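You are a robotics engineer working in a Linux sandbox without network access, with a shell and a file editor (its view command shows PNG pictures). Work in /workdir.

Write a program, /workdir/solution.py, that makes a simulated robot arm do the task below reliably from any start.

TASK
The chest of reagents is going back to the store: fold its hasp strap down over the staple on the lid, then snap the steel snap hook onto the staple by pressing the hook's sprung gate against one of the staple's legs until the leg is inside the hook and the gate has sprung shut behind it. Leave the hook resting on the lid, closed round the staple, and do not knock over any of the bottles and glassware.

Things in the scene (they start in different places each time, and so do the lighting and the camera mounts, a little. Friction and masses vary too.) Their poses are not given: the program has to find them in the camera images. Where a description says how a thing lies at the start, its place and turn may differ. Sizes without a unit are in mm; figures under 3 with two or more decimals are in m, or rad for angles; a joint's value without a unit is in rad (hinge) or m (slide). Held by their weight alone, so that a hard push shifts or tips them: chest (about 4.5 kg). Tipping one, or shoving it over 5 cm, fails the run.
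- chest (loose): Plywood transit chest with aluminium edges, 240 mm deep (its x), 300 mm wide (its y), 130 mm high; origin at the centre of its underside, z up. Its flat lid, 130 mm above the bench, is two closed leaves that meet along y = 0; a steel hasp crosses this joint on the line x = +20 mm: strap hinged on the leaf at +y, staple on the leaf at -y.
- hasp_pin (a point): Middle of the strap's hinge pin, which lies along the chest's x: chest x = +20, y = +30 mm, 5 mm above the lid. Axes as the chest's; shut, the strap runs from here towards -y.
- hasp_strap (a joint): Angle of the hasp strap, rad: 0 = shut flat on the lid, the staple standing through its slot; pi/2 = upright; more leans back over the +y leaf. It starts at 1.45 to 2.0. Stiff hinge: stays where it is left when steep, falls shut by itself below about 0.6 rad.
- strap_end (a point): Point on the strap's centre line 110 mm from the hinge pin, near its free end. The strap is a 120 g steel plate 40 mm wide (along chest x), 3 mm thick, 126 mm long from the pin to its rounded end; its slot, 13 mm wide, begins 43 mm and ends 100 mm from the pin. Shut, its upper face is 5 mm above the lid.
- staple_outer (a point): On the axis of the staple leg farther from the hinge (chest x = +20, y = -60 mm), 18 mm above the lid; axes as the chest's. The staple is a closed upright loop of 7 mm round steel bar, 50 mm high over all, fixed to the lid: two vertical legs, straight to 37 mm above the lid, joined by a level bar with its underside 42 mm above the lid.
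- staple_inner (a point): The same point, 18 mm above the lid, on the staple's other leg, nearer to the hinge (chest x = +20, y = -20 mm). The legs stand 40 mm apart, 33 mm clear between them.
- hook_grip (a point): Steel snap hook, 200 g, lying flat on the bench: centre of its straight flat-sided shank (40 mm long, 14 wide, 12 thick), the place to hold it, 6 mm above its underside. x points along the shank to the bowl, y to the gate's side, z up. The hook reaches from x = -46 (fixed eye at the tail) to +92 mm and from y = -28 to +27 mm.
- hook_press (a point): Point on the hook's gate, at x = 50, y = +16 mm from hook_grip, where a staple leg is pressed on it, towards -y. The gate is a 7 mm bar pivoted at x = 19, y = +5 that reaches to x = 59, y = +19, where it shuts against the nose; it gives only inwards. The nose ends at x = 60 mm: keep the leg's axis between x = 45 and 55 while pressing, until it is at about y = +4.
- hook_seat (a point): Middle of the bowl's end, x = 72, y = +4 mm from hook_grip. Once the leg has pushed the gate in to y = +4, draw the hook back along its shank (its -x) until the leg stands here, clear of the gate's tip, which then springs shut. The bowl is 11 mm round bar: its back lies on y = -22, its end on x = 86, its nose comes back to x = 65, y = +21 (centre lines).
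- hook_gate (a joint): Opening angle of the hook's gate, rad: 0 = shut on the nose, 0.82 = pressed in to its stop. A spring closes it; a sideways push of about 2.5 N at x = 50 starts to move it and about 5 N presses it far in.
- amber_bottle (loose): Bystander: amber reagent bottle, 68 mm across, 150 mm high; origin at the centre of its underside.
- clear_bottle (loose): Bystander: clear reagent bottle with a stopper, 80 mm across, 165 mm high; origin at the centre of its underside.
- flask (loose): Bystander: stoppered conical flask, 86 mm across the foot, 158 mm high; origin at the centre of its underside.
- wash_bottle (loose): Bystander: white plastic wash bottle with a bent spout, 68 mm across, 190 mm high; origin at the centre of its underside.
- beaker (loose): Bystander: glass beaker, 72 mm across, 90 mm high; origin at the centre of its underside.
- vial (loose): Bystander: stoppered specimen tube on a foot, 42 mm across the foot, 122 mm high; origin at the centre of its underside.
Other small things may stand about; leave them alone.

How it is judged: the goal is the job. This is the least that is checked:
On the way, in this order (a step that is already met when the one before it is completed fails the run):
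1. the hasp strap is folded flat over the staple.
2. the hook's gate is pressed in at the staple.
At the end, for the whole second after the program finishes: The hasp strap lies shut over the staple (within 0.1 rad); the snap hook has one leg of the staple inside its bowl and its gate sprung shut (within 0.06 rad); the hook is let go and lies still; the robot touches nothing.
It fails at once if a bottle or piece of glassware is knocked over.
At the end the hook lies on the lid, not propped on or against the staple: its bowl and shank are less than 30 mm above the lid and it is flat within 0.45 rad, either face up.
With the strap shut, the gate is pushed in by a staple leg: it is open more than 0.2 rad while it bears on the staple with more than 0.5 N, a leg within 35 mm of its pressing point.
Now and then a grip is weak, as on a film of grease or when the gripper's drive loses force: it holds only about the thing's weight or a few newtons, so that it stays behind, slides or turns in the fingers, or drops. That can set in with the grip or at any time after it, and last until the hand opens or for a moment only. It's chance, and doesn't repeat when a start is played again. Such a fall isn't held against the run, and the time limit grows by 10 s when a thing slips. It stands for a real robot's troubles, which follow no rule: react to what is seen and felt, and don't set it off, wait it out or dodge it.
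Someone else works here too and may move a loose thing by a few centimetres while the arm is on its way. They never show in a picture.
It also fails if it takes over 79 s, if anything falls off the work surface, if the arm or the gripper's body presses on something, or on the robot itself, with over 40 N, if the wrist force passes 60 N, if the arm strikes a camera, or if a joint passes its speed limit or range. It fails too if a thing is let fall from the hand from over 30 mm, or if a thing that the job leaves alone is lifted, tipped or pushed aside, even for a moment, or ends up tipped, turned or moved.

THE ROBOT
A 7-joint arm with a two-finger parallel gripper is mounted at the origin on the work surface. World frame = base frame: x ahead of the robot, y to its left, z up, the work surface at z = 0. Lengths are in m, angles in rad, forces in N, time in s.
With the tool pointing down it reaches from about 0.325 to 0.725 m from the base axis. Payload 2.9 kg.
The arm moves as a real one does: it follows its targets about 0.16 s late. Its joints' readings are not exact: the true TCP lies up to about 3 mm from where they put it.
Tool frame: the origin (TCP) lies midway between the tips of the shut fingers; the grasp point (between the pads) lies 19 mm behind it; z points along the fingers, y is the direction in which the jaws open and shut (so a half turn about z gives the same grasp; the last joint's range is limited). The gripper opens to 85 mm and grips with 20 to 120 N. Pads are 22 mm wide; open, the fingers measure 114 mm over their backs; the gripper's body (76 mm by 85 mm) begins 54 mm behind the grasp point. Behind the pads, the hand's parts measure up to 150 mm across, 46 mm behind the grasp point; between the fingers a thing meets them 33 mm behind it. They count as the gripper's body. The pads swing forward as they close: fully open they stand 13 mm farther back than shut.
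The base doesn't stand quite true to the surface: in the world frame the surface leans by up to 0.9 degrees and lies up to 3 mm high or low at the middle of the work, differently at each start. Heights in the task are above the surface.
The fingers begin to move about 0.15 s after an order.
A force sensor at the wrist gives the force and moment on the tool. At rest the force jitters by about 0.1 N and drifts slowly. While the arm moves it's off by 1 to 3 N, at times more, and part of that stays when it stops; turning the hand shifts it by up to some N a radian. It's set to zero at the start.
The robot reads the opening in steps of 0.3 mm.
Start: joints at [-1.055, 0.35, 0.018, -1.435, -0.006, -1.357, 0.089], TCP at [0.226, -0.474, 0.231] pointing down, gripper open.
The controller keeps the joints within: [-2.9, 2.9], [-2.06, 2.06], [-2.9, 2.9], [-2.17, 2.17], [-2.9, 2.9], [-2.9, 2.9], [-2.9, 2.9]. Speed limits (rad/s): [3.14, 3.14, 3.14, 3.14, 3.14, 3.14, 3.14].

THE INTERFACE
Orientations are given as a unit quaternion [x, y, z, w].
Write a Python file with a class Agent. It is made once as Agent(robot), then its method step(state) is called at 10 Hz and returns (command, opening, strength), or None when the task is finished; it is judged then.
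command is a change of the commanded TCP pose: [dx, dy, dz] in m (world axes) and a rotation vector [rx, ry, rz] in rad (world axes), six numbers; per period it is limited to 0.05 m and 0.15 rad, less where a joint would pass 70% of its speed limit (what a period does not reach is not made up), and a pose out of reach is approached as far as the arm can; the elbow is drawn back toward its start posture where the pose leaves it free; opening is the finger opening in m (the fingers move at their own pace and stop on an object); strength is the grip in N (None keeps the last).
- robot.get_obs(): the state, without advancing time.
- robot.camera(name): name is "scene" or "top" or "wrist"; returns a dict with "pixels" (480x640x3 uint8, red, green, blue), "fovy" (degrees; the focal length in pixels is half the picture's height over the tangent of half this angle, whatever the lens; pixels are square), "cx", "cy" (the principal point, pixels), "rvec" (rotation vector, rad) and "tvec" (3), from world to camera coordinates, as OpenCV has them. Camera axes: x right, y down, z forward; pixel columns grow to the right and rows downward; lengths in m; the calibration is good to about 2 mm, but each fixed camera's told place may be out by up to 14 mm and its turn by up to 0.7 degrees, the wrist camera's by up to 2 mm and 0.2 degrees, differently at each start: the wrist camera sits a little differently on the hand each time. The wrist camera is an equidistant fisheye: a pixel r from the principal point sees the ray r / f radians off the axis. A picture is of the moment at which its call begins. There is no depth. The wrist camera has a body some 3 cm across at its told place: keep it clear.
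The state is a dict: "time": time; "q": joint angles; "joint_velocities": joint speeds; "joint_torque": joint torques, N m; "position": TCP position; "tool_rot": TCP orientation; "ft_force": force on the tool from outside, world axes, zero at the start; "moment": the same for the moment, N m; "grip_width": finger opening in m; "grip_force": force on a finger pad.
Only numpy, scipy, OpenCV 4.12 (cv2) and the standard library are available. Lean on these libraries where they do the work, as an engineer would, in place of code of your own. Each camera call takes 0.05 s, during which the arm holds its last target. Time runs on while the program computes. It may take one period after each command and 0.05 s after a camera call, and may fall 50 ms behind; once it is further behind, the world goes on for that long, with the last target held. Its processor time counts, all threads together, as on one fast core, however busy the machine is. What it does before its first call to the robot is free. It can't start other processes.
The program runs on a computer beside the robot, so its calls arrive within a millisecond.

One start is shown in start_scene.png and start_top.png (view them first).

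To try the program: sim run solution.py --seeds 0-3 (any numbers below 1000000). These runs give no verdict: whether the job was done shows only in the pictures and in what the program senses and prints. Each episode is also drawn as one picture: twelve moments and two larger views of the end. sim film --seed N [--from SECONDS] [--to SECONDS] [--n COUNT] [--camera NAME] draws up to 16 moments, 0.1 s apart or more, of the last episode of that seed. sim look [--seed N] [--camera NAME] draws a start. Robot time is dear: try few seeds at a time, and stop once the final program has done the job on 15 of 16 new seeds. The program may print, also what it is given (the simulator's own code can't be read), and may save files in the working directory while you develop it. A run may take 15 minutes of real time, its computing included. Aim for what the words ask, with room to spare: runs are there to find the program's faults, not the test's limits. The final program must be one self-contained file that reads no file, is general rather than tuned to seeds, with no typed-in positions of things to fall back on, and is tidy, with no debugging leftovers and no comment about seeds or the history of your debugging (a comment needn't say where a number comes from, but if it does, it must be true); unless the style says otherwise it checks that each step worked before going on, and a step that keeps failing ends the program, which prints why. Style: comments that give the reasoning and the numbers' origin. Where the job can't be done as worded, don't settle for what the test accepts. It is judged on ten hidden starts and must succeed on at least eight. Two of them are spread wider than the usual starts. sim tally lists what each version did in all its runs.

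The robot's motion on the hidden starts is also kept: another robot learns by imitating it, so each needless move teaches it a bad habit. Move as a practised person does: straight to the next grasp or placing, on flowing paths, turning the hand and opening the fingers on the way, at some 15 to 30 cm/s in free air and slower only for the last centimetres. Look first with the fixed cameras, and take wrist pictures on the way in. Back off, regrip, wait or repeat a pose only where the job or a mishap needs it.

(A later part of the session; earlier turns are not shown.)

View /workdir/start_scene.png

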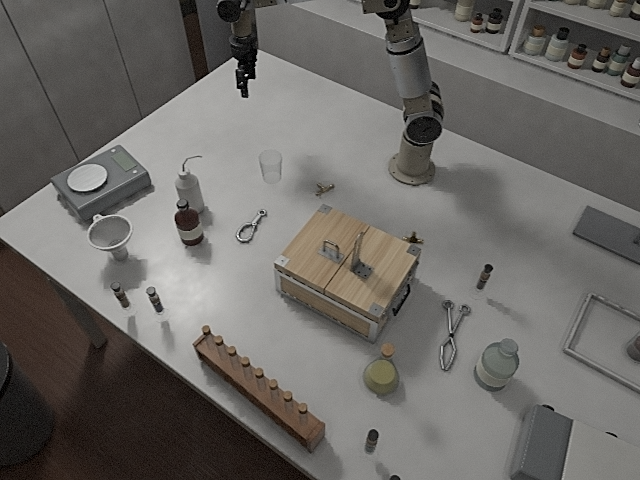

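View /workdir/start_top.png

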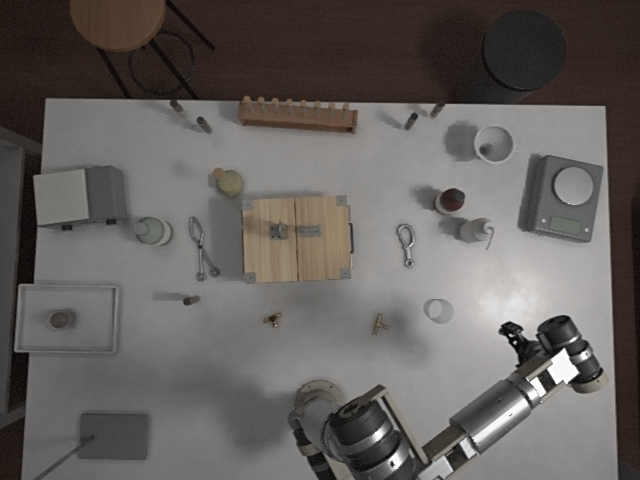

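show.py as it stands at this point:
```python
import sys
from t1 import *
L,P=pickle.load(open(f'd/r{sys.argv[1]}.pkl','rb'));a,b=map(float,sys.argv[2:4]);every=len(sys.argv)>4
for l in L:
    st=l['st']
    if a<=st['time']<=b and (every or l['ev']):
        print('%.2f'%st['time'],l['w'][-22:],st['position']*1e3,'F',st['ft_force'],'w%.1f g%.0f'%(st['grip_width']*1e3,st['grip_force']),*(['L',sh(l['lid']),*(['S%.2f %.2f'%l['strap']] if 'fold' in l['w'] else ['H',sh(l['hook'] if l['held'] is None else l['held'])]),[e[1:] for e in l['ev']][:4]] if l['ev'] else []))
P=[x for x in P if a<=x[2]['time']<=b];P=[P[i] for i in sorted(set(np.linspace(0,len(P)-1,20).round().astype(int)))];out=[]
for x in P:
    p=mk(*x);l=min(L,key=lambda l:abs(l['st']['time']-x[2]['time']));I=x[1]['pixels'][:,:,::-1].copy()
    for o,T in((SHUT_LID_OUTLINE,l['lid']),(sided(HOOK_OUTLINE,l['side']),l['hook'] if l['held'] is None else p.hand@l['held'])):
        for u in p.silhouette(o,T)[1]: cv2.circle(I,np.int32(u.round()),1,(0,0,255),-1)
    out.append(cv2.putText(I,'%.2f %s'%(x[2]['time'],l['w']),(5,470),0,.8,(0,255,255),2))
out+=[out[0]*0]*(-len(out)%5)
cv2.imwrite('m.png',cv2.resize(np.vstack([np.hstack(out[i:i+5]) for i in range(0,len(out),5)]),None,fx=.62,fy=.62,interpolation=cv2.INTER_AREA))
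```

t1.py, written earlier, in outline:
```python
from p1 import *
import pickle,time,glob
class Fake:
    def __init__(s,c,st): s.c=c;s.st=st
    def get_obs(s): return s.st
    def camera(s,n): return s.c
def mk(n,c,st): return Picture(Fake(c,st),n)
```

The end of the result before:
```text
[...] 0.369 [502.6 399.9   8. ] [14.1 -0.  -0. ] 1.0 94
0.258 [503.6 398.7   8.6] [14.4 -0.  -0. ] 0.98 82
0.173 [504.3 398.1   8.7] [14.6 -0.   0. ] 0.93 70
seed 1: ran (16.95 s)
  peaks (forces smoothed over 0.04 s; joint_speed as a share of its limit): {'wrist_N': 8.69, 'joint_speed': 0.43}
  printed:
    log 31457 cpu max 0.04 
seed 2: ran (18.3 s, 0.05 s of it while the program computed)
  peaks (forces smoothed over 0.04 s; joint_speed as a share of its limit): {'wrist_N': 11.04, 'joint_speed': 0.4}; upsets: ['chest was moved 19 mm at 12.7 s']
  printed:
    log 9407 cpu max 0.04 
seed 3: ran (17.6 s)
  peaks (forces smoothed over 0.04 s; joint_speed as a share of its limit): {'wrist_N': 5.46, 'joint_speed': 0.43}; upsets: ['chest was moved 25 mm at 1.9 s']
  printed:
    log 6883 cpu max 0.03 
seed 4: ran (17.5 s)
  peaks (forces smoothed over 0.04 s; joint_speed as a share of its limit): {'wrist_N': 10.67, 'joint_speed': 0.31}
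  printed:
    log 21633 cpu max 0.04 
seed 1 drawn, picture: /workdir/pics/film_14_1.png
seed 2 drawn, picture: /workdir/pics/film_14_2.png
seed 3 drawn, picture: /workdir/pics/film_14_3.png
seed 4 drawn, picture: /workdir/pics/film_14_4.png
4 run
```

```bash
cd /workdir; python3 show.py 21633 11 30 1|cut -c1-190; python3 show.py 9407 7 30 |cut -c1-190
```

View /workdir/m.png

View /workdir/pics/film_14_4.png

```text
11.05 carry_hook.go [506.2  79.8 209.8] F [ 0.3  1.1 -1.7] w11.6 g79
11.15 carry_hook.go [503.6  51.2 210. ] F [ 0.9 -0.  -1.9] w11.6 g79 L [557.4   2.2 127.8] [-22.4   0.6   0.1] H [ 3.5 -1.4 -1. ] [ 1.5 -3.3 -0.4] [(0.97, 37), (0.95, 164)]
11.30 carry_hook.go [500.5   9.9 210.5] F [ 0.1  0.4 -2.1] w11.6 g79
11.40 carry_hook.go [497.8 -14.6 210.7] F [ 0.4  1.4 -2.6] w11.6 g79 L [558.2   2.  128.1] [-22.5   0.7   0.2] H [ 3.2 -1.4 -1.3] [ 1.3 -2.9 -0.3] [(0.95, 43), (0.87, 162)]
11.55 carry_hook.go [491.9 -58.3 211.2] F [-0.3 -1.3 -2.5] w11.6 g79
11.65 snap_hook.go [489.3 -75.6 207.5] F [ 0.8 -0.7 -1.6] w11.6 g79 L [558.7   1.6 128.2] [-22.5   0.7   0.3] H [ 3.5 -1.2 -0.9] [ 1.1 -2.5 -0.4] [(0.98, 64), (0.9, 175)]
11.80 snap_hook.go [490.2 -80.5 192.5] F [ 0.8 -1.  -1.3] w11.6 g79
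11.90 snap_hook.go [490.5 -77.6 178.8] F [-0.1 -0.4 -1.9] w11.6 g79 L [558.7   1.5 127.6] [-22.6   0.6   0.3] H [ 3.4 -1.2 -0.8] [ 1.3 -2.6 -0.5] [(0.95, 62), (0.92, 149)]
12.05 snap_hook.go [490.5 -77.7 163.3] F [ 0.3 -0.2 -2.1] w11.6 g79
12.15 snap_hook.go [490.8 -79.1 155.7] F [ 0.1  0.  -2.5] w11.6 g79 L [558.4   0.9 127.6] [-22.4   0.6   0.4] H [ 3.3 -1.3 -0.7] [ 1.  -1.7 -0.5] [(0.93, 60), (0.89, 130)]
12.30 snap_hook.go [493.1 -74.7 150.7] F [ 0.1  0.  -2.6] w11.6 g79
12.40 snap_hook.go [494.8 -67.9 149. ] F [ 0.7 -0.2 -2.2] w11.6 g79 L [558.2   0.7 127.4] [-22.3   0.5   0.5] H [ 3.8 -1.4 -1.2] [ 0.1  1.3 -0.4] [(0.93, 55), (0.88, 128)]
12.55 snap_hook.go [496.6 -59.7 148. ] F [ 0.2 -1.6 -2.4] w11.6 g79
12.65 snap_hook.go [498.4 -59.1 148.1] F [ 0.6 -2.4 -1.2] w11.6 g79 L [558.2   0.9 127.6] [-22.4   0.5   0.5] H [ 3.6 -1.3 -1.4] [-0.3  1.1 -0.4] [(0.93, 57), (0.88, 130)]
12.80 snap_hook.go [500.3 -54.7 146.2] F [-0.3 -3.6 -3.2] w11.6 g79
12.90 snap_hook.go [500.7 -49.5 146.9] F [-0.4 -3.5 -2.1] w11.6 g79 L [558.3   0.6 127.8] [-22.4   0.5   0.5] H [ 3.7 -1.5 -1.3] [-0.4  1.1 -0.6] [(0.91, 47), (0.87, 134)]
13.05 snap_hook.go [499.  -44.  148.2] F [-0.9 -3.3 -1.9] w11.6 g79
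13.15 snap_hook.arrive.wait [495.9 -41.3 148.6] F [-0.8 -3.1 -2.4] w11.6 g79 L [558.2   0.3 127.9] [-22.5   0.5   0.6] H [ 3.7 -1.3 -1.3] [-0.4  0.9 -0.6] [(0.9, 41), (0.85, 135)]
13.30 snap_hook.arrive.wait [490.5 -36.  148.4] F [-2.4 -1.2 -1.8] w11.6 g79
13.40 snap_hook.arrive.wait [489.3 -30.7 148.8] F [ 0.8  3.1 -2.1] w11.6 g79 L [558.2   0.3 127.9] [-22.5   0.5   0.6] H [ 3.2 -1.1 -1.1] [ 0.7 -1.  -0.6] [(0.97, 33), (0.87, 147)]
13.55 snap_hook.arrive.wait [486.2 -27.9 149.3] F [ 1.  -0.3 -2.1] w11.6 g79
13.65 snap_hook.arrive.wait [483.6 -31.  149.1] F [ 0.5  0.4 -2.5] w11.6 g79 L [558.2   0.2 127.9] [-22.5   0.5   0.6] H [ 3.1 -1.4 -1.2] [ 1.  -1.7 -0.6] [(1.0, 35), (0.92, 146)]
13.80 lay_hook_down.go [482.6 -34.5 149.1] F [ 0.4 -0.6 -2.3] w11.6 g79
13.90 _hook_down.arrive.wait [482.4 -34.7 149.1] F [ 0.6  0.3 -2.2] w11.6 g79 L [558.2   0.2 127.9] [-22.5   0.5   0.7] H [ 3.1 -1.5 -1.4] [ 1.1 -2.  -0.6] [(1.0, 36), (0.93, 135)]
14.05 _hook_down.arrive.wait [482.4 -34.8 149.1] F [ 1.3  0.3 -2.4] w11.6 g79
14.15 _hook_down.arrive.wait [480.3 -35.5 148.3] F [ 0.1  0.4 -2. ] w11.6 g79 L [558.1   0.  127.8] [-22.5   0.4   0.8] H [ 3.4 -1.5 -1.3] [ 1.2 -2.5 -0.6] [(1.0, 34), (0.95, 131)]
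14.30 _hook_down.arrive.wait [481.  -35.6 145. ] F [ 0.1  0.2 -2.5] w11.6 g79
14.40 _hook_down.arrive.wait [481.8 -35.6 142.6] F [ 0.9 -0.1 -2.4] w11.6 g79 L [558.   -0.1 127.7] [-22.4   0.4   0.8] H [ 3.5 -1.1 -1.1] [ 1.1 -3.1 -0.6] [(1.0, 33), (0.9, 125)]
14.55 _hook_down.arrive.wait [482.6 -36.8 141.1] F [ 0.4  0.3 -0.5] w11.6 g79
14.65 _hook_down.arrive.wait [483.2 -37.3 140.9] F [ 0.2  0.3 -0.1] w11.6 g80 L [557.9  -0.2 127.7] [-22.5   0.4   0.9] H [ 3.3 -1.1 -1.3] [ 1.  -3.2 -0.7] [(0.94, 33), (0.93, 124)]
14.80 _hook_down.arrive.wait [483.7 -37.2 140.8] F [ 0.8 -0.3  0.1] w11.6 g80
14.90 lay_hook_down.wait [483.6 -37.  140.8] F [ 0.8 -0.1  0.2] w11.6 g80 L [557.9  -0.2 127.7] [-22.5   0.3   0.9] H [486.1 -39.2 138.9] [-22.7  -1.    0.6] [(0.97, 34), (0.93, 125)]
15.05 lay_hook_down.wait [483.4 -36.6 140.7] F [ 0.8 -0.5  0.4] w11.6 g80
15.15 lay_hook_down.wait [483.1 -36.2 140.6] F [ 0.3 -0.2 -0.3] w17.5 g0 L [557.9  -0.2 127.7] [-22.5   0.3   0.9] H [486.1 -39.2 138.9] [-22.7  -1.    0.6] [(0.94, 32)]
15.30 lay_hook_down.go [483.1 -35.8 140.7] F [ 0.7  0.1 -0.1] w30.0 g0
15.40 lay_hook_down.go [483.2 -35.5 140.6] F [ 0.5 -0.2  0.1] w30.0 g0 L [557.9  -0.2 127.7] [-22.5   0.3   0.9] H [486.1 -39.2 138.9] [-22.7  -1.    0.6] [(0.97, 32)]
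15.55 _hook_down.arrive.wait [481.9 -35.1 140.7] F [ 0.  -0.2 -0.5] w30.0 g0
15.65 _hook_down.arrive.wait [481.3 -34.5 145.6] F [ 0.3  0.2 -1. ] w30.0 g0 L [557.9  -0.2 127.7] [-22.5   0.3   0.9] H [486.1 -39.2 138.9] [-22.7  -1.    0.6] [(1.0, 33)]
15.80 _hook_down.arrive.wait [482.4 -33.3 163.7] F [-0.   0.3 -0.8] w30.0 g0
15.90 _hook_down.arrive.wait [483.1 -32.7 179.5] F [ 0.5 -0.4  0.8] w30.0 g0 L [557.9  -0.2 127.7] [-22.5   0.3   0.9] H [486.8 -37.7 137.6] [-23.1  -1.    0.6] [(0.87, 39)]
16.05 _hook_down.arrive.wait [483.2 -32.9 194.1] F [-0.1 -0.1  0. ] w30.0 g0
16.15  [482.9 -33.7 197.7] F [ 0.1 -0.   0.4] w30.0 g0 L [557.9  -0.2 127.7] [-22.5   0.3   0.9] H [486.2 -38.  136.2] [-22.5  -1.1   0.6] [(0.93, 41)]
7.15 pick_hook.go [485.4 429.3 212.3] F [-0.1  0.2  0.2] w30.0 g0 L [555.4   3.8 125.8] [-11.3   0.3   1.2] H [488.8 430.5  -1. ] [-28.9   0.    0. ] [(0.83, 94), (0.85, 94)]
7.40 pick_hook.go [487.9 436.7 175.2] F [-0.3  0.  -0.2] w30.0 g0 L [555.4   3.8 125.8] [-11.3   0.3   1.2] H [489.  429.8  -1.2] [-29.1   0.1   0. ] [(0.83, 94), (0.81, 94)]
7.65 pick_hook.go [488.7 435.7 130.8] F [-0.2 -0.5 -0. ] w30.0 g0 L [555.4   3.8 125.8] [-11.3   0.3   1.2] H [489.2 429.3  -3.1] [-28.9   0.   -0. ] [(0.81, 90), (0.82, 90)]
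7.90 pick_hook.go [488.5 434.7  85.8] F [-1.2 -1.  -0. ] w30.0 g0 L [555.4   3.8 125.8] [-11.3   0.3   1.2] H [490.  429.    0.5] [-28.2  -0.1  -0.1] [(0.82, 82), (0.8, 82)]
8.15 pick_hook.arrive.wait [488.1 433.2  42.5] F [-0.  -0.9 -0.1] w30.0 g0 L [555.4   3.8 125.8] [-11.3   0.3   1.2] H [490.6 429.4   2.9] [-28.5  -0.2  -0.1] [(0.91, 78)]
8.40 pick_hook.arrive.wait [486.9 430.5  13.5] F [-0.9 -1.8  0.1] w30.0 g0 L [555.4   3.8 125.8] [-11.3   0.3   1.2] H [490.9 429.3   4.8] [-28.3  -0.1  -0. ] [(0.82, 72), (0.83, 72)]
8.65 pick_hook.wait [488.  430.1   3.1] F [-0.4 -1.2  0.2] w30.0 g0 L [555.4   3.8 125.8] [-11.3   0.3   1.2] H [491.1 429.5   4.9] [-28.7  -0.2  -0. ] [(0.78, 68), (0.76, 68)]
9.20 carry_hook.go [487.8 432.5   2.4] F [1.  1.4 7.2] w11.6 g81 L [555.4   3.8 125.8] [-11.3   0.3   1.2] H [ 4.2 -0.5  1.5] [-1.5  3.8 -0.5] [(0.63, 70)]
9.45 carry_hook.go [483.9 429.    4.6] F [-0.3 -0.4 -3.7] w12.8 g40 L [555.4   3.8 125.8] [-11.3   0.3   1.2] H [4.  0.1 0.6] [-2.5  4.6 -0.6] [(0.68, 69)]
9.70 carry_hook.go [487.  429.9  50.6] F [ 0.9 -0.9 -2.2] w11.3 g84 L [555.4   3.8 125.8] [-11.3   0.3   1.2] H [ 3.6  0.7 -0.6] [-3.4  8.3 -0.9] [(0.63, 70)]
9.95 carry_hook.go [487.8 429.6 105. ] F [-0.1 -0.7 -2.5] w11.3 g84 L [555.4   3.8 125.8] [-11.3   0.3   1.2] H [ 3.3  0.6 -0.7] [-2.9  6.8 -1. ] [(0.53, 70)]
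10.20 carry_hook.go [487.2 430.4 159.4] F [-0.5 -0.3 -2.1] w11.3 g84 L [555.4   3.8 125.8] [-11.3   0.3   1.2] H [ 3.   0.6 -1.1] [-2.8  5.7 -1.2] [(0.6, 70)]
10.45 carry_hook.go [487.7 410.  198.8] F [-0.6  1.3 -1. ] w11.3 g84 L [555.4   3.8 125.8] [-11.3   0.3   1.2] H [ 3.5  0.3 -0.9] [-1.9  5.3 -1.3] [(0.53, 70)]
10.70 carry_hook.go [490.3 347.8 205.9] F [-0.1  2.2 -2.4] w11.3 g84 L [555.4   3.8 125.8] [-11.3   0.3   1.2] H [ 4.1 -0.1 -0.8] [-1.5  6.3 -1.5] [(0.57, 70)]
10.95 carry_hook.go [495.4 273.7 206.7] F [ 0.4 -0.3 -2.1] w11.3 g84 L [555.4   3.8 125.8] [-11.3   0.3   1.2] H [ 4.3 -0.7  0.1] [ 0.1  5.6 -1.5] [(0.74, 70)]
11.20 carry_hook.go [494.7 206.9 206.7] F [-0.5  0.8 -1.6] w11.3 g84 L [554.    5.9 125.4] [-11.2   0.2   1.1] H [ 4.1 -1.2  0.8] [ 0.9  3.7 -1.7] [(0.71, 70), (0.78, 114), (0.79, 112)]
11.45 carry_hook.go [497.5 134.8 206.7] F [ 0.1  0.1 -1.7] w11.3 g84 L [554.4   3.  125.9] [-11.3   0.1   1.1] H [ 3.5 -0.8  0.7] [ 0.1  3.6 -2. ] [(0.98, 64), (0.89, 133)]
11.70 carry_hook.go [499.   67.8 206.2] F [ 0.   1.5 -2.6] w11.3 g84 L [555.4   2.  126.2] [-11.3   0.    1.1] H [ 3.  -0.8  0.6] [-0.2  3.7 -2. ] [(0.97, 40), (0.88, 163)]
11.95 carry_hook.go [499.5  -3.7 205.8] F [ 1.1 -0.1 -0.8] w11.3 g84 L [556.2   2.  126.4] [-11.4   0.    1.2] H [ 3.6 -0.9  0.5] [ 0.   4.3 -2.1] [(0.88, 43), (0.85, 164)]
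12.20 carry_hook.go [500.4 -71.1 204.1] F [ 0.9 -1.8 -1.8] w11.3 g84 L [557.3   2.  126. ] [-11.4   0.    1.3] H [ 3.9 -0.9  0.7] [-0.3  5.  -2.2] [(0.95, 60), (0.9, 186)]
12.45 snap_hook.go [504.4 -95.1 187. ] F [ 0.2 -0.2 -1.9] w11.3 g84 L [557.6   2.2 125.5] [-11.3  -0.    1.5] H [ 4.  -0.5  0.7] [-0.7  5.4 -2.3] [(0.95, 63), (0.9, 181)]
12.70 snap_hook.go [504.4 -95.3 158.4] F [-0.1 -0.6 -2.4] w11.3 g84 L [557.7   2.  124.9] [-11.6  -0.1   1.5] H [ 4.  -0.7  1.4] [-0.6  5.7 -2.5] [(0.92, 63), (0.95, 149)]
12.95 snap_hook.go [506.8 -84.6 144.8] F [ 0.3 -0.6 -2.2] w11.3 g84 L [574.4  -5.8 126. ] [-11.6   0.    0.3] H [ 4.2 -1.1  1.1] [-0.8  7.4 -2.5] [(0.93, 58), (0.27, 143), (0.9, 135)]
13.20 snap_hook.go [506.6 -79.8 141. ] F [ -5.  -10.3  -0.1] w11.3 g85 L [574.4  -6.  126.3] [-11.6  -0.    0.5] H [ 3.9 -1.6  1.2] [-1.4  5.1 -2.6] [(0.98, 54), (0.88, 130)]
13.45 snap_hook.go [510.3 -72.7 140.8] F [-3.9 -8.1 -1.4] w11.3 g84 L [577.    0.7 125.7] [-10.6  -0.    0.8] H [ 3.8 -1.4  0.7] [-1.6  5.9 -2.8] [(0.98, 49), (0.9, 129)]
13.70 snap_hook.go [518.6 -68.2 141.1] F [-3.8 -8.1 -3. ] w11.3 g84 L [581.5   6.8 125.7] [-9.1 -0.   1. ] H [ 3.8 -1.   0.5] [-1.9  6.4 -2.9] [(0.94, 54), (0.92, 133)]
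13.95 snap_hook.go [528.4 -62.8 143.2] F [ 4.3 -8.1 -2.6] w11.3 g84 L [582.   10.  125.6] [-8.8 -0.1  1.2] H [ 4.4 -1.4  0.6] [-1.9  6.9 -3. ] [(0.98, 54), (0.95, 140)]
14.20 snap_hook.arrive.wait [524.  -49.4 140.6] F [-1.  -3.4 -2.9] w11.3 g84 L [581.4  10.6 125.8] [-8.6 -0.2  1.5] H [ 4.3 -1.3  0.4] [-1.2  7.6 -2.8] [(0.88, 40), (0.86, 145)]
14.45 snap_hook.arrive.wait [518.3 -40.5 142.6] F [-0.3 -0.2 -2.4] w11.3 g84 L [581.4   9.4 126. ] [-8.6 -0.2  1.7] H [ 3.6 -1.   0.7] [-0.4  6.  -2.7] [(0.97, 33), (0.92, 148)]
14.70 snap_hook.arrive.wait [516.2 -39.2 143.2] F [ 0.1 -0.  -2.3] w11.3 g84 L [581.4   9.  126. ] [-8.6 -0.3  1.8] H [ 3.5 -1.   0.7] [-0.5  5.8 -2.8] [(0.91, 33), (0.92, 149)]
14.95 lay_hook_down.go [515.8 -41.4 143.3] F [-0.2 -0.2 -2.4] w11.3 g84 L [581.4   8.9 125.9] [-8.6 -0.3  1.9] H [ 3.5 -1.   0.7] [-0.5  5.8 -2.8] [(0.86, 35), (0.92, 149)]
15.20 _hook_down.arrive.wait [515.7 -42.4 143.3] F [-0.2  0.5 -2.5] w11.3 g84 L [581.5   8.9 125.9] [-8.7 -0.3  1.9] H [ 3.6 -1.7  0.8] [ 0.5  5.8 -2.8] [(0.91, 34), (0.9, 149)]
15.45 _hook_down.arrive.wait [515.  -43.8 139.4] F [ 0.1 -0.1 -1.9] w11.3 g84 L [581.5   8.8 125.5] [-8.6 -0.3  2. ] H [ 3.5 -1.9  0.7] [ 0.8  5.9 -2.8] [(0.91, 33), (0.93, 147)]
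15.70 _hook_down.arrive.wait [514.7 -44.2 133.8] F [-0.1  0.  -1.6] w11.3 g84 L [581.5   8.6 125.7] [-8.7 -0.3  2. ] H [ 4.6 -1.2  1. ] [ 0.8  4.9 -2.9] [(0.97, 33), (0.92, 145)]
15.95 lay_hook_down.wait [516.  -44.2 133.8] F [-0.2  0.1 -1.7] w11.3 g84 L [581.5   8.6 125.7] [-8.7 -0.3  2. ] H [519.9 -46.1 135.1] [-7.7 -1.4  1.7] [(0.9, 30)]
16.20 lay_hook_down.go [516.6 -44.1 134.2] F [-0.2  0.1  0.2] w30.0 g0 L [581.5   8.6 125.7] [-8.7 -0.3  2. ] H [519.9 -46.1 135.1] [-7.7 -1.4  1.7] [(0.97, 31)]
16.45 _hook_down.arrive.wait [515.8 -43.5 139.3] F [-0.3 -0.  -1.4] w30.0 g0 L [581.5   8.6 125.7] [-8.7 -0.3  2. ] H [519.9 -46.1 135.1] [-7.7 -1.4  1.7] [(0.94, 31)]
16.70 _hook_down.arrive.wait [516.9 -43.2 173.2] F [-0.6 -0.2  0.7] w30.0 g0 L [581.5   8.6 125.7] [-8.7 -0.3  2. ] H [519.9 -46.1 135.1] [-7.7 -1.4  1.7] [(1.0, 35)]
16.95  [516.4 -43.7 191.2] F [ 0.  -0.3  0.3] w30.0 g0 L [581.5   8.6 125.7] [-8.7 -0.3  2. ] H [520.4 -45.7 136. ] [-7.2 -1.4  1.6] [(0.92, 36)]
```

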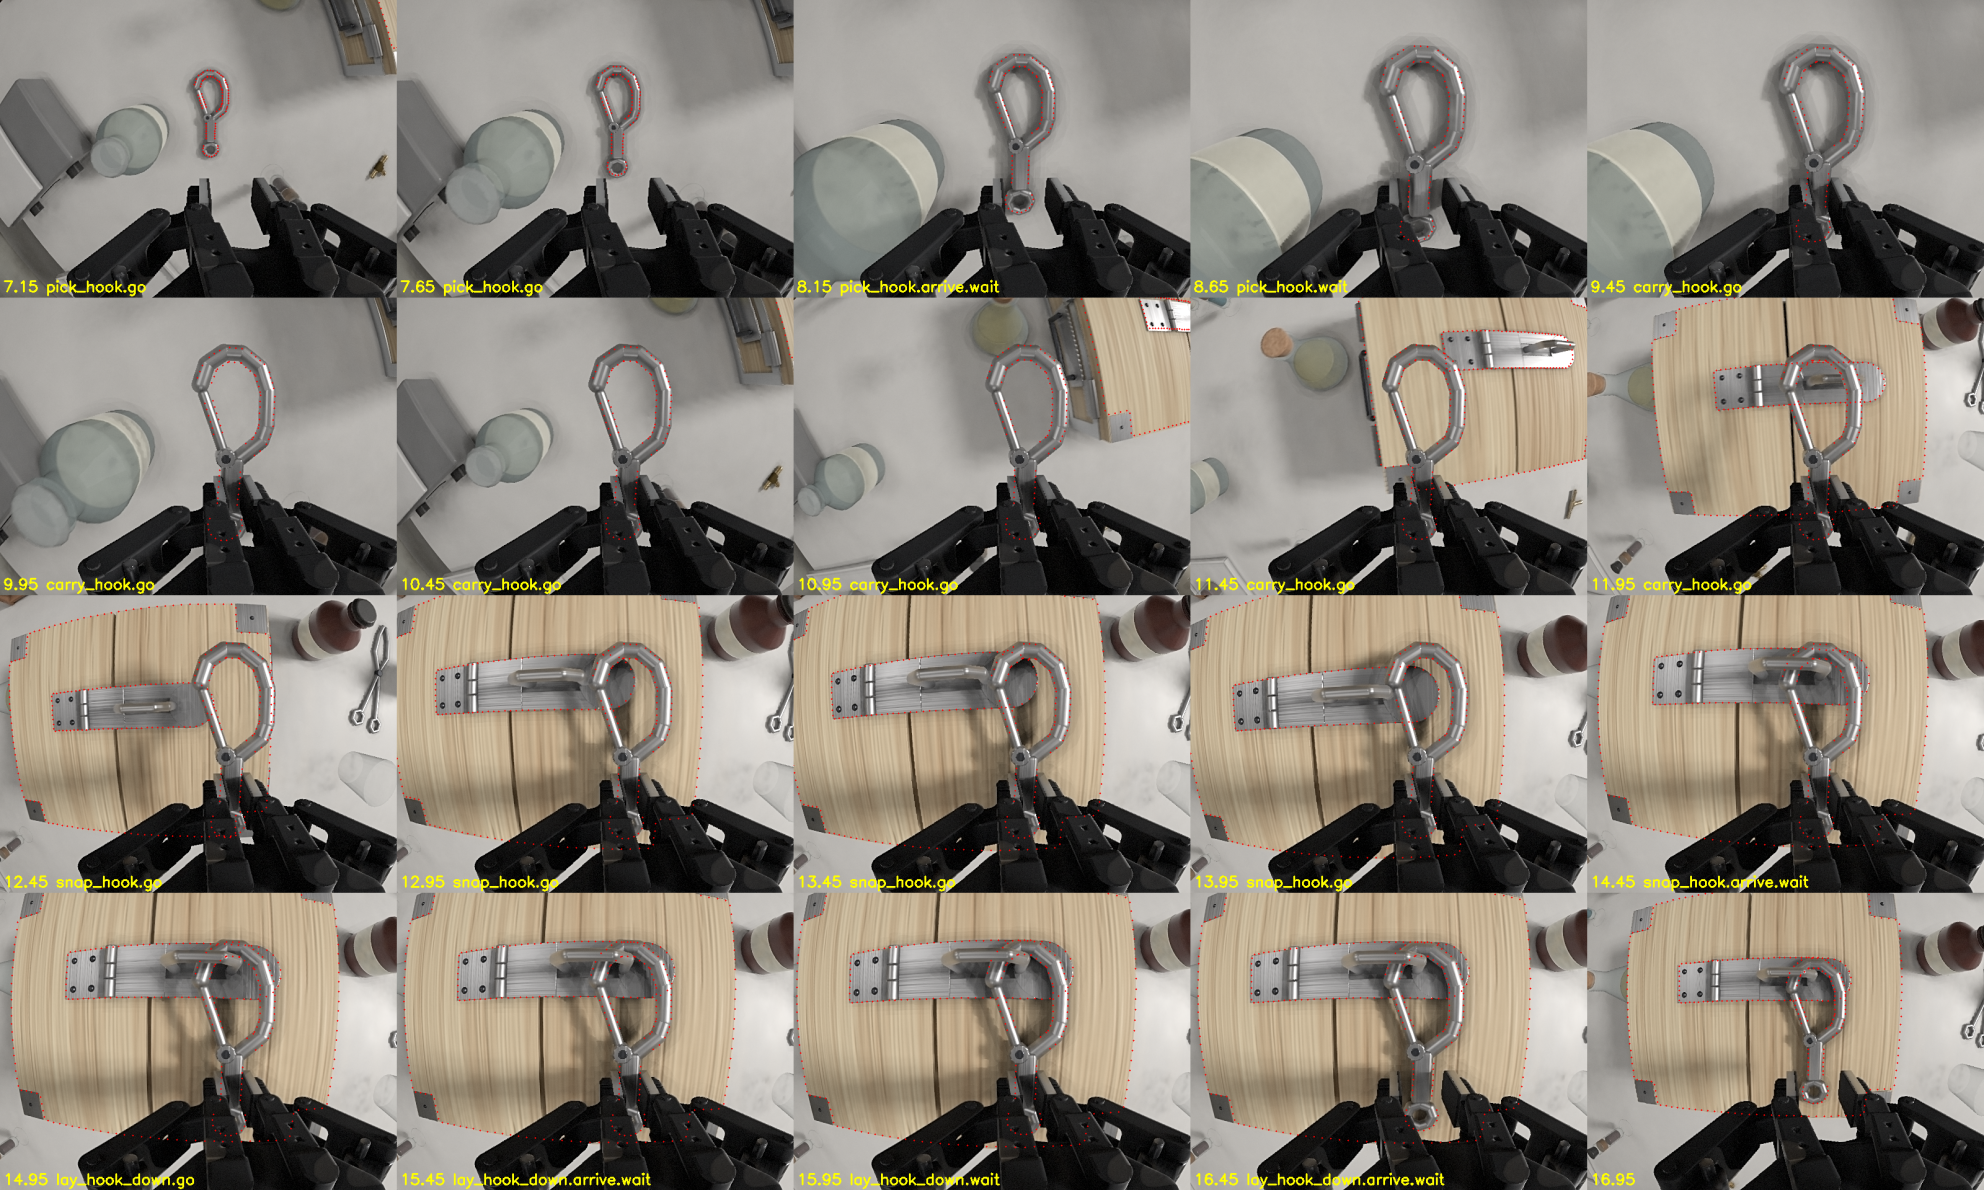

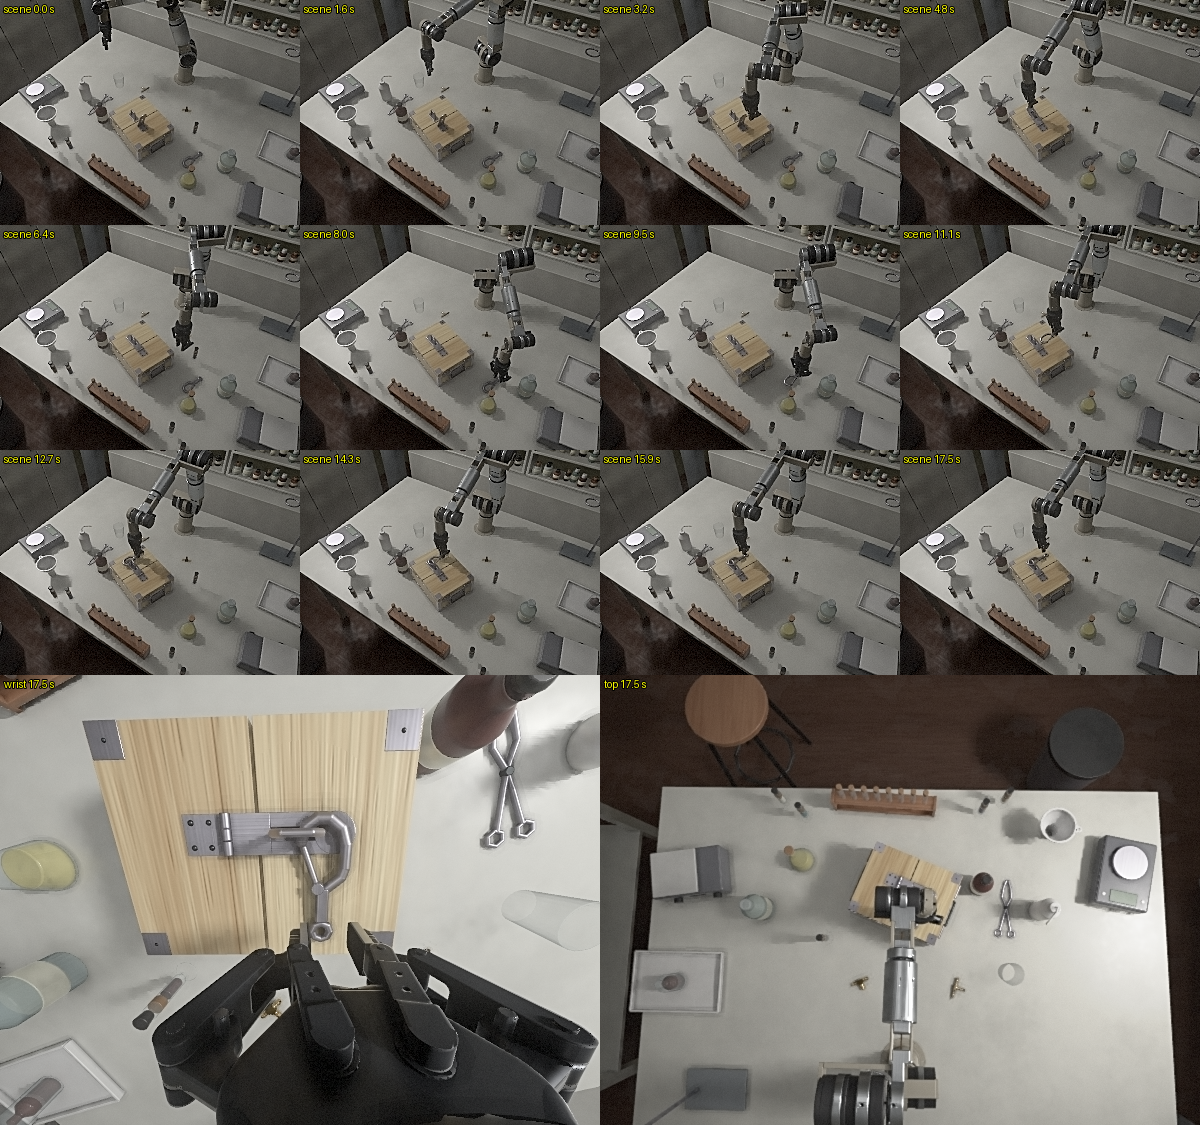

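```bash
cd /workdir; cat > t5.py <<'E'
from t1 import *
import sys
for f in sys.argv[1:]:
  L,P=pickle.load(open(f'd/r{f}.pkl','rb'));print(f)
  for k in (0,.03,.06,.12):
    A,B,C=[],[],[]
    for x in P[1:]:
        l=min(L,key=lambda l:abs(l['st']['time']-x[2]['time']))
        if not(l['w'][:4] in('pick','carr','snap') and l['ev']): continue
        p=mk(*x);p.warmth=p.warmth+k*cv2.GaussianBlur(p.light,(0,0),.8)
        ig=apply(l['lid'],np.c_[HASP,0*HASP[:,0]+.005])
        if l['held'] is None:
            if p.eye[2]>.3: continue
            r=fit_outline(p,HOOK_OUTLINE,l['hook'],[.01,.01,.02,.003,.003,.1],.006,8);A.append((r.support*100,r.pose[2,3]*1e3))
        else:
            r=fit_outline(p,HOOK_OUTLINE,p.hand@pose([.003,0,.001]),[.004,.002,.003,.005,.1,.03],.006,12,ig);h=inv(p.hand)@r.pose
            d=norm((p.hand-l['lid'])[:2,3])
            if d>.22 or (d<.13 and p.hand[2,3]>.17): (B if d>.22 else C).append((r.support*100,h[2,3]*1e3,np.degrees(angles(h)[1])))
    print(' ',k,*[f'{n} {np.mean(v,0)} +-{np.std(v,0)}' for n,v in(('lying',A),('air',B),('wood',C))])
E
python3 t5.py 31457 9407 6883 21633; sim run dev.py --seeds 8,11,19,25 | grep -v drawn
```

```text
31457
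  0 lying [84.1 -0.3] +-[12.   0.7] air [77.3  1.1  1. ] +-[6.  0.6 0.9] wood [91.8  1.2  0.2] +-[5.4 0.1 0.4]
  0.03 lying [69.2  1.8] +-[14.8  1.5] air [73.7  1.1 -0.4] +-[18.8  0.5  1.2] wood [94.6  1.  -0.3] +-[4.  0.1 0.3]
  0.06 lying [54.8  4.6] +-[12.2  2.4] air [66.9  0.6 -2.7] +-[17.9  0.5  2. ] wood [95.3  0.7 -0.9] +-[3.5 0.2 0.1]
  0.12 lying [52.3  7.6] +-[6.4 5.3] air [67.2  0.3 -5.2] +-[8.6 0.6 3.4] wood [94.7  0.3 -2. ] +-[3.5 0.2 0.4]
9407
  0 lying [81.6  2.1] +-[3.4 3. ] air [67.  -0.8  3. ] +-[10.1  1.4  3. ] wood [93.5  0.5  3.5] +-[2.9 0.2 0.7]
  0.03 lying [58.9  4.3] +-[11.3  1.3] air [75.2 -0.1  3.7] +-[14.7  0.8  1.8] wood [93.2  0.4  3.1] +-[4.4 0.3 0.6]
  0.06 lying [59.6  5.5] +-[9.  0.5] air [63.4  0.3 -0.7] +-[11.8  1.6  1.9] wood [95.9  0.3  2.9] +-[2.9 0.4 0.7]
  0.12 lying [62.1  6.4] +-[4.  0.9] air [60.7  0.4 -1. ] +-[10.7  1.9  2.3] wood [94.3  0.1  2.5] +-[2.8 0.3 0.3]
6883
  0 lying [84.9  1.1] +-[5.2 0.9] air [76.8  0.  -1.3] +-[3.  1.3 1.6] wood [94.8  1.8 -1.3] +-[5.3 0.2 0.4]
  0.03 lying [71.1  2.5] +-[11.4  1. ] air [69.7  1.3  2.3] +-[2.2 1.  1.7] wood [94.5  1.6 -1.7] +-[4.2 0.1 0.3]
  0.06 lying [67.3  2.8] +-[7.8 1.1] air [60.7  1.  -0.3] +-[8.3 0.9 2.1] wood [94.5  1.4 -2.2] +-[4.2 0.3 0.3]
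  0.12 lying [64.5  1.7] +-[4.8 3. ] air [54.8  1.1  0.5] +-[10.2  1.   0.8] wood [92.2  1.1 -2.9] +-[3.7 0.6 0.7]
21633
  0 lying [82.2  1.3] +-[4.2 1.2] air [81.6 -0.  -1.5] +-[8.  0.4 1. ] wood [97.   1.3 -0.4] +-[1.9 0.2 0.3]
  0.03 lying [73.5  1.2] +-[13.4  0.4] air [71.6  0.  -2.5] +-[8.  0.3 1.1] wood [97.3  1.  -0.8] +-[1.8 0.4 0.2]
  0.06 lying [63.6  2. ] +-[13.3  0.9] air [70.5  0.2 -3.1] +-[8.2 0.7 1.5] wood [97.1  1.  -0.9] +-[0.3 0.5 0.1]
  0.12 lying [62.6  3.3] +-[3.  2.1] air [70.7  0.4 -4. ] +-[7.4 1.  2.4] wood [93.7  1.  -1.1] +-[4.  1.  0.7]
seed 8: ran (15.26 s, 0.06 s of it while the program computed)
  peaks (forces smoothed over 0.04 s; joint_speed as a share of its limit): {'wrist_N': 4.31, 'joint_speed': 0.22}; upsets: ['chest was moved 16 mm at 11.6 s']
  printed:
    11.8083 the hook has turned in the fingers
    log 30850 cpu max 0.04 
seed 11: ran (12.8 s, 0.05 s of it while the program computed)
  peaks (forces smoothed over 0.04 s; joint_speed as a share of its limit): {'wrist_N': 9.73, 'joint_speed': 0.18}
  printed:
    9.35 the hook has turned in the fingers
    log 23665 cpu max 0.04 
seed 19: ran (12.36 s, 0.06 s of it while the program computed)
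  peaks (forces smoothed over 0.04 s; joint_speed as a share of its limit): {'wrist_N': 9.44, 'joint_speed': 0.31}
  printed:
    8.9583 the hook slipped out of the fingers
    log 2638 cpu max 0.04 
seed 25: ran (17.91 s, 0.06 s of it while the program computed)
  peaks (forces smoothed over 0.04 s; joint_speed as a share of its limit): {'wrist_N': 4.89, 'joint_speed': 0.48}
  printed:
    log 12270 cpu max 0.04 
4 run
```

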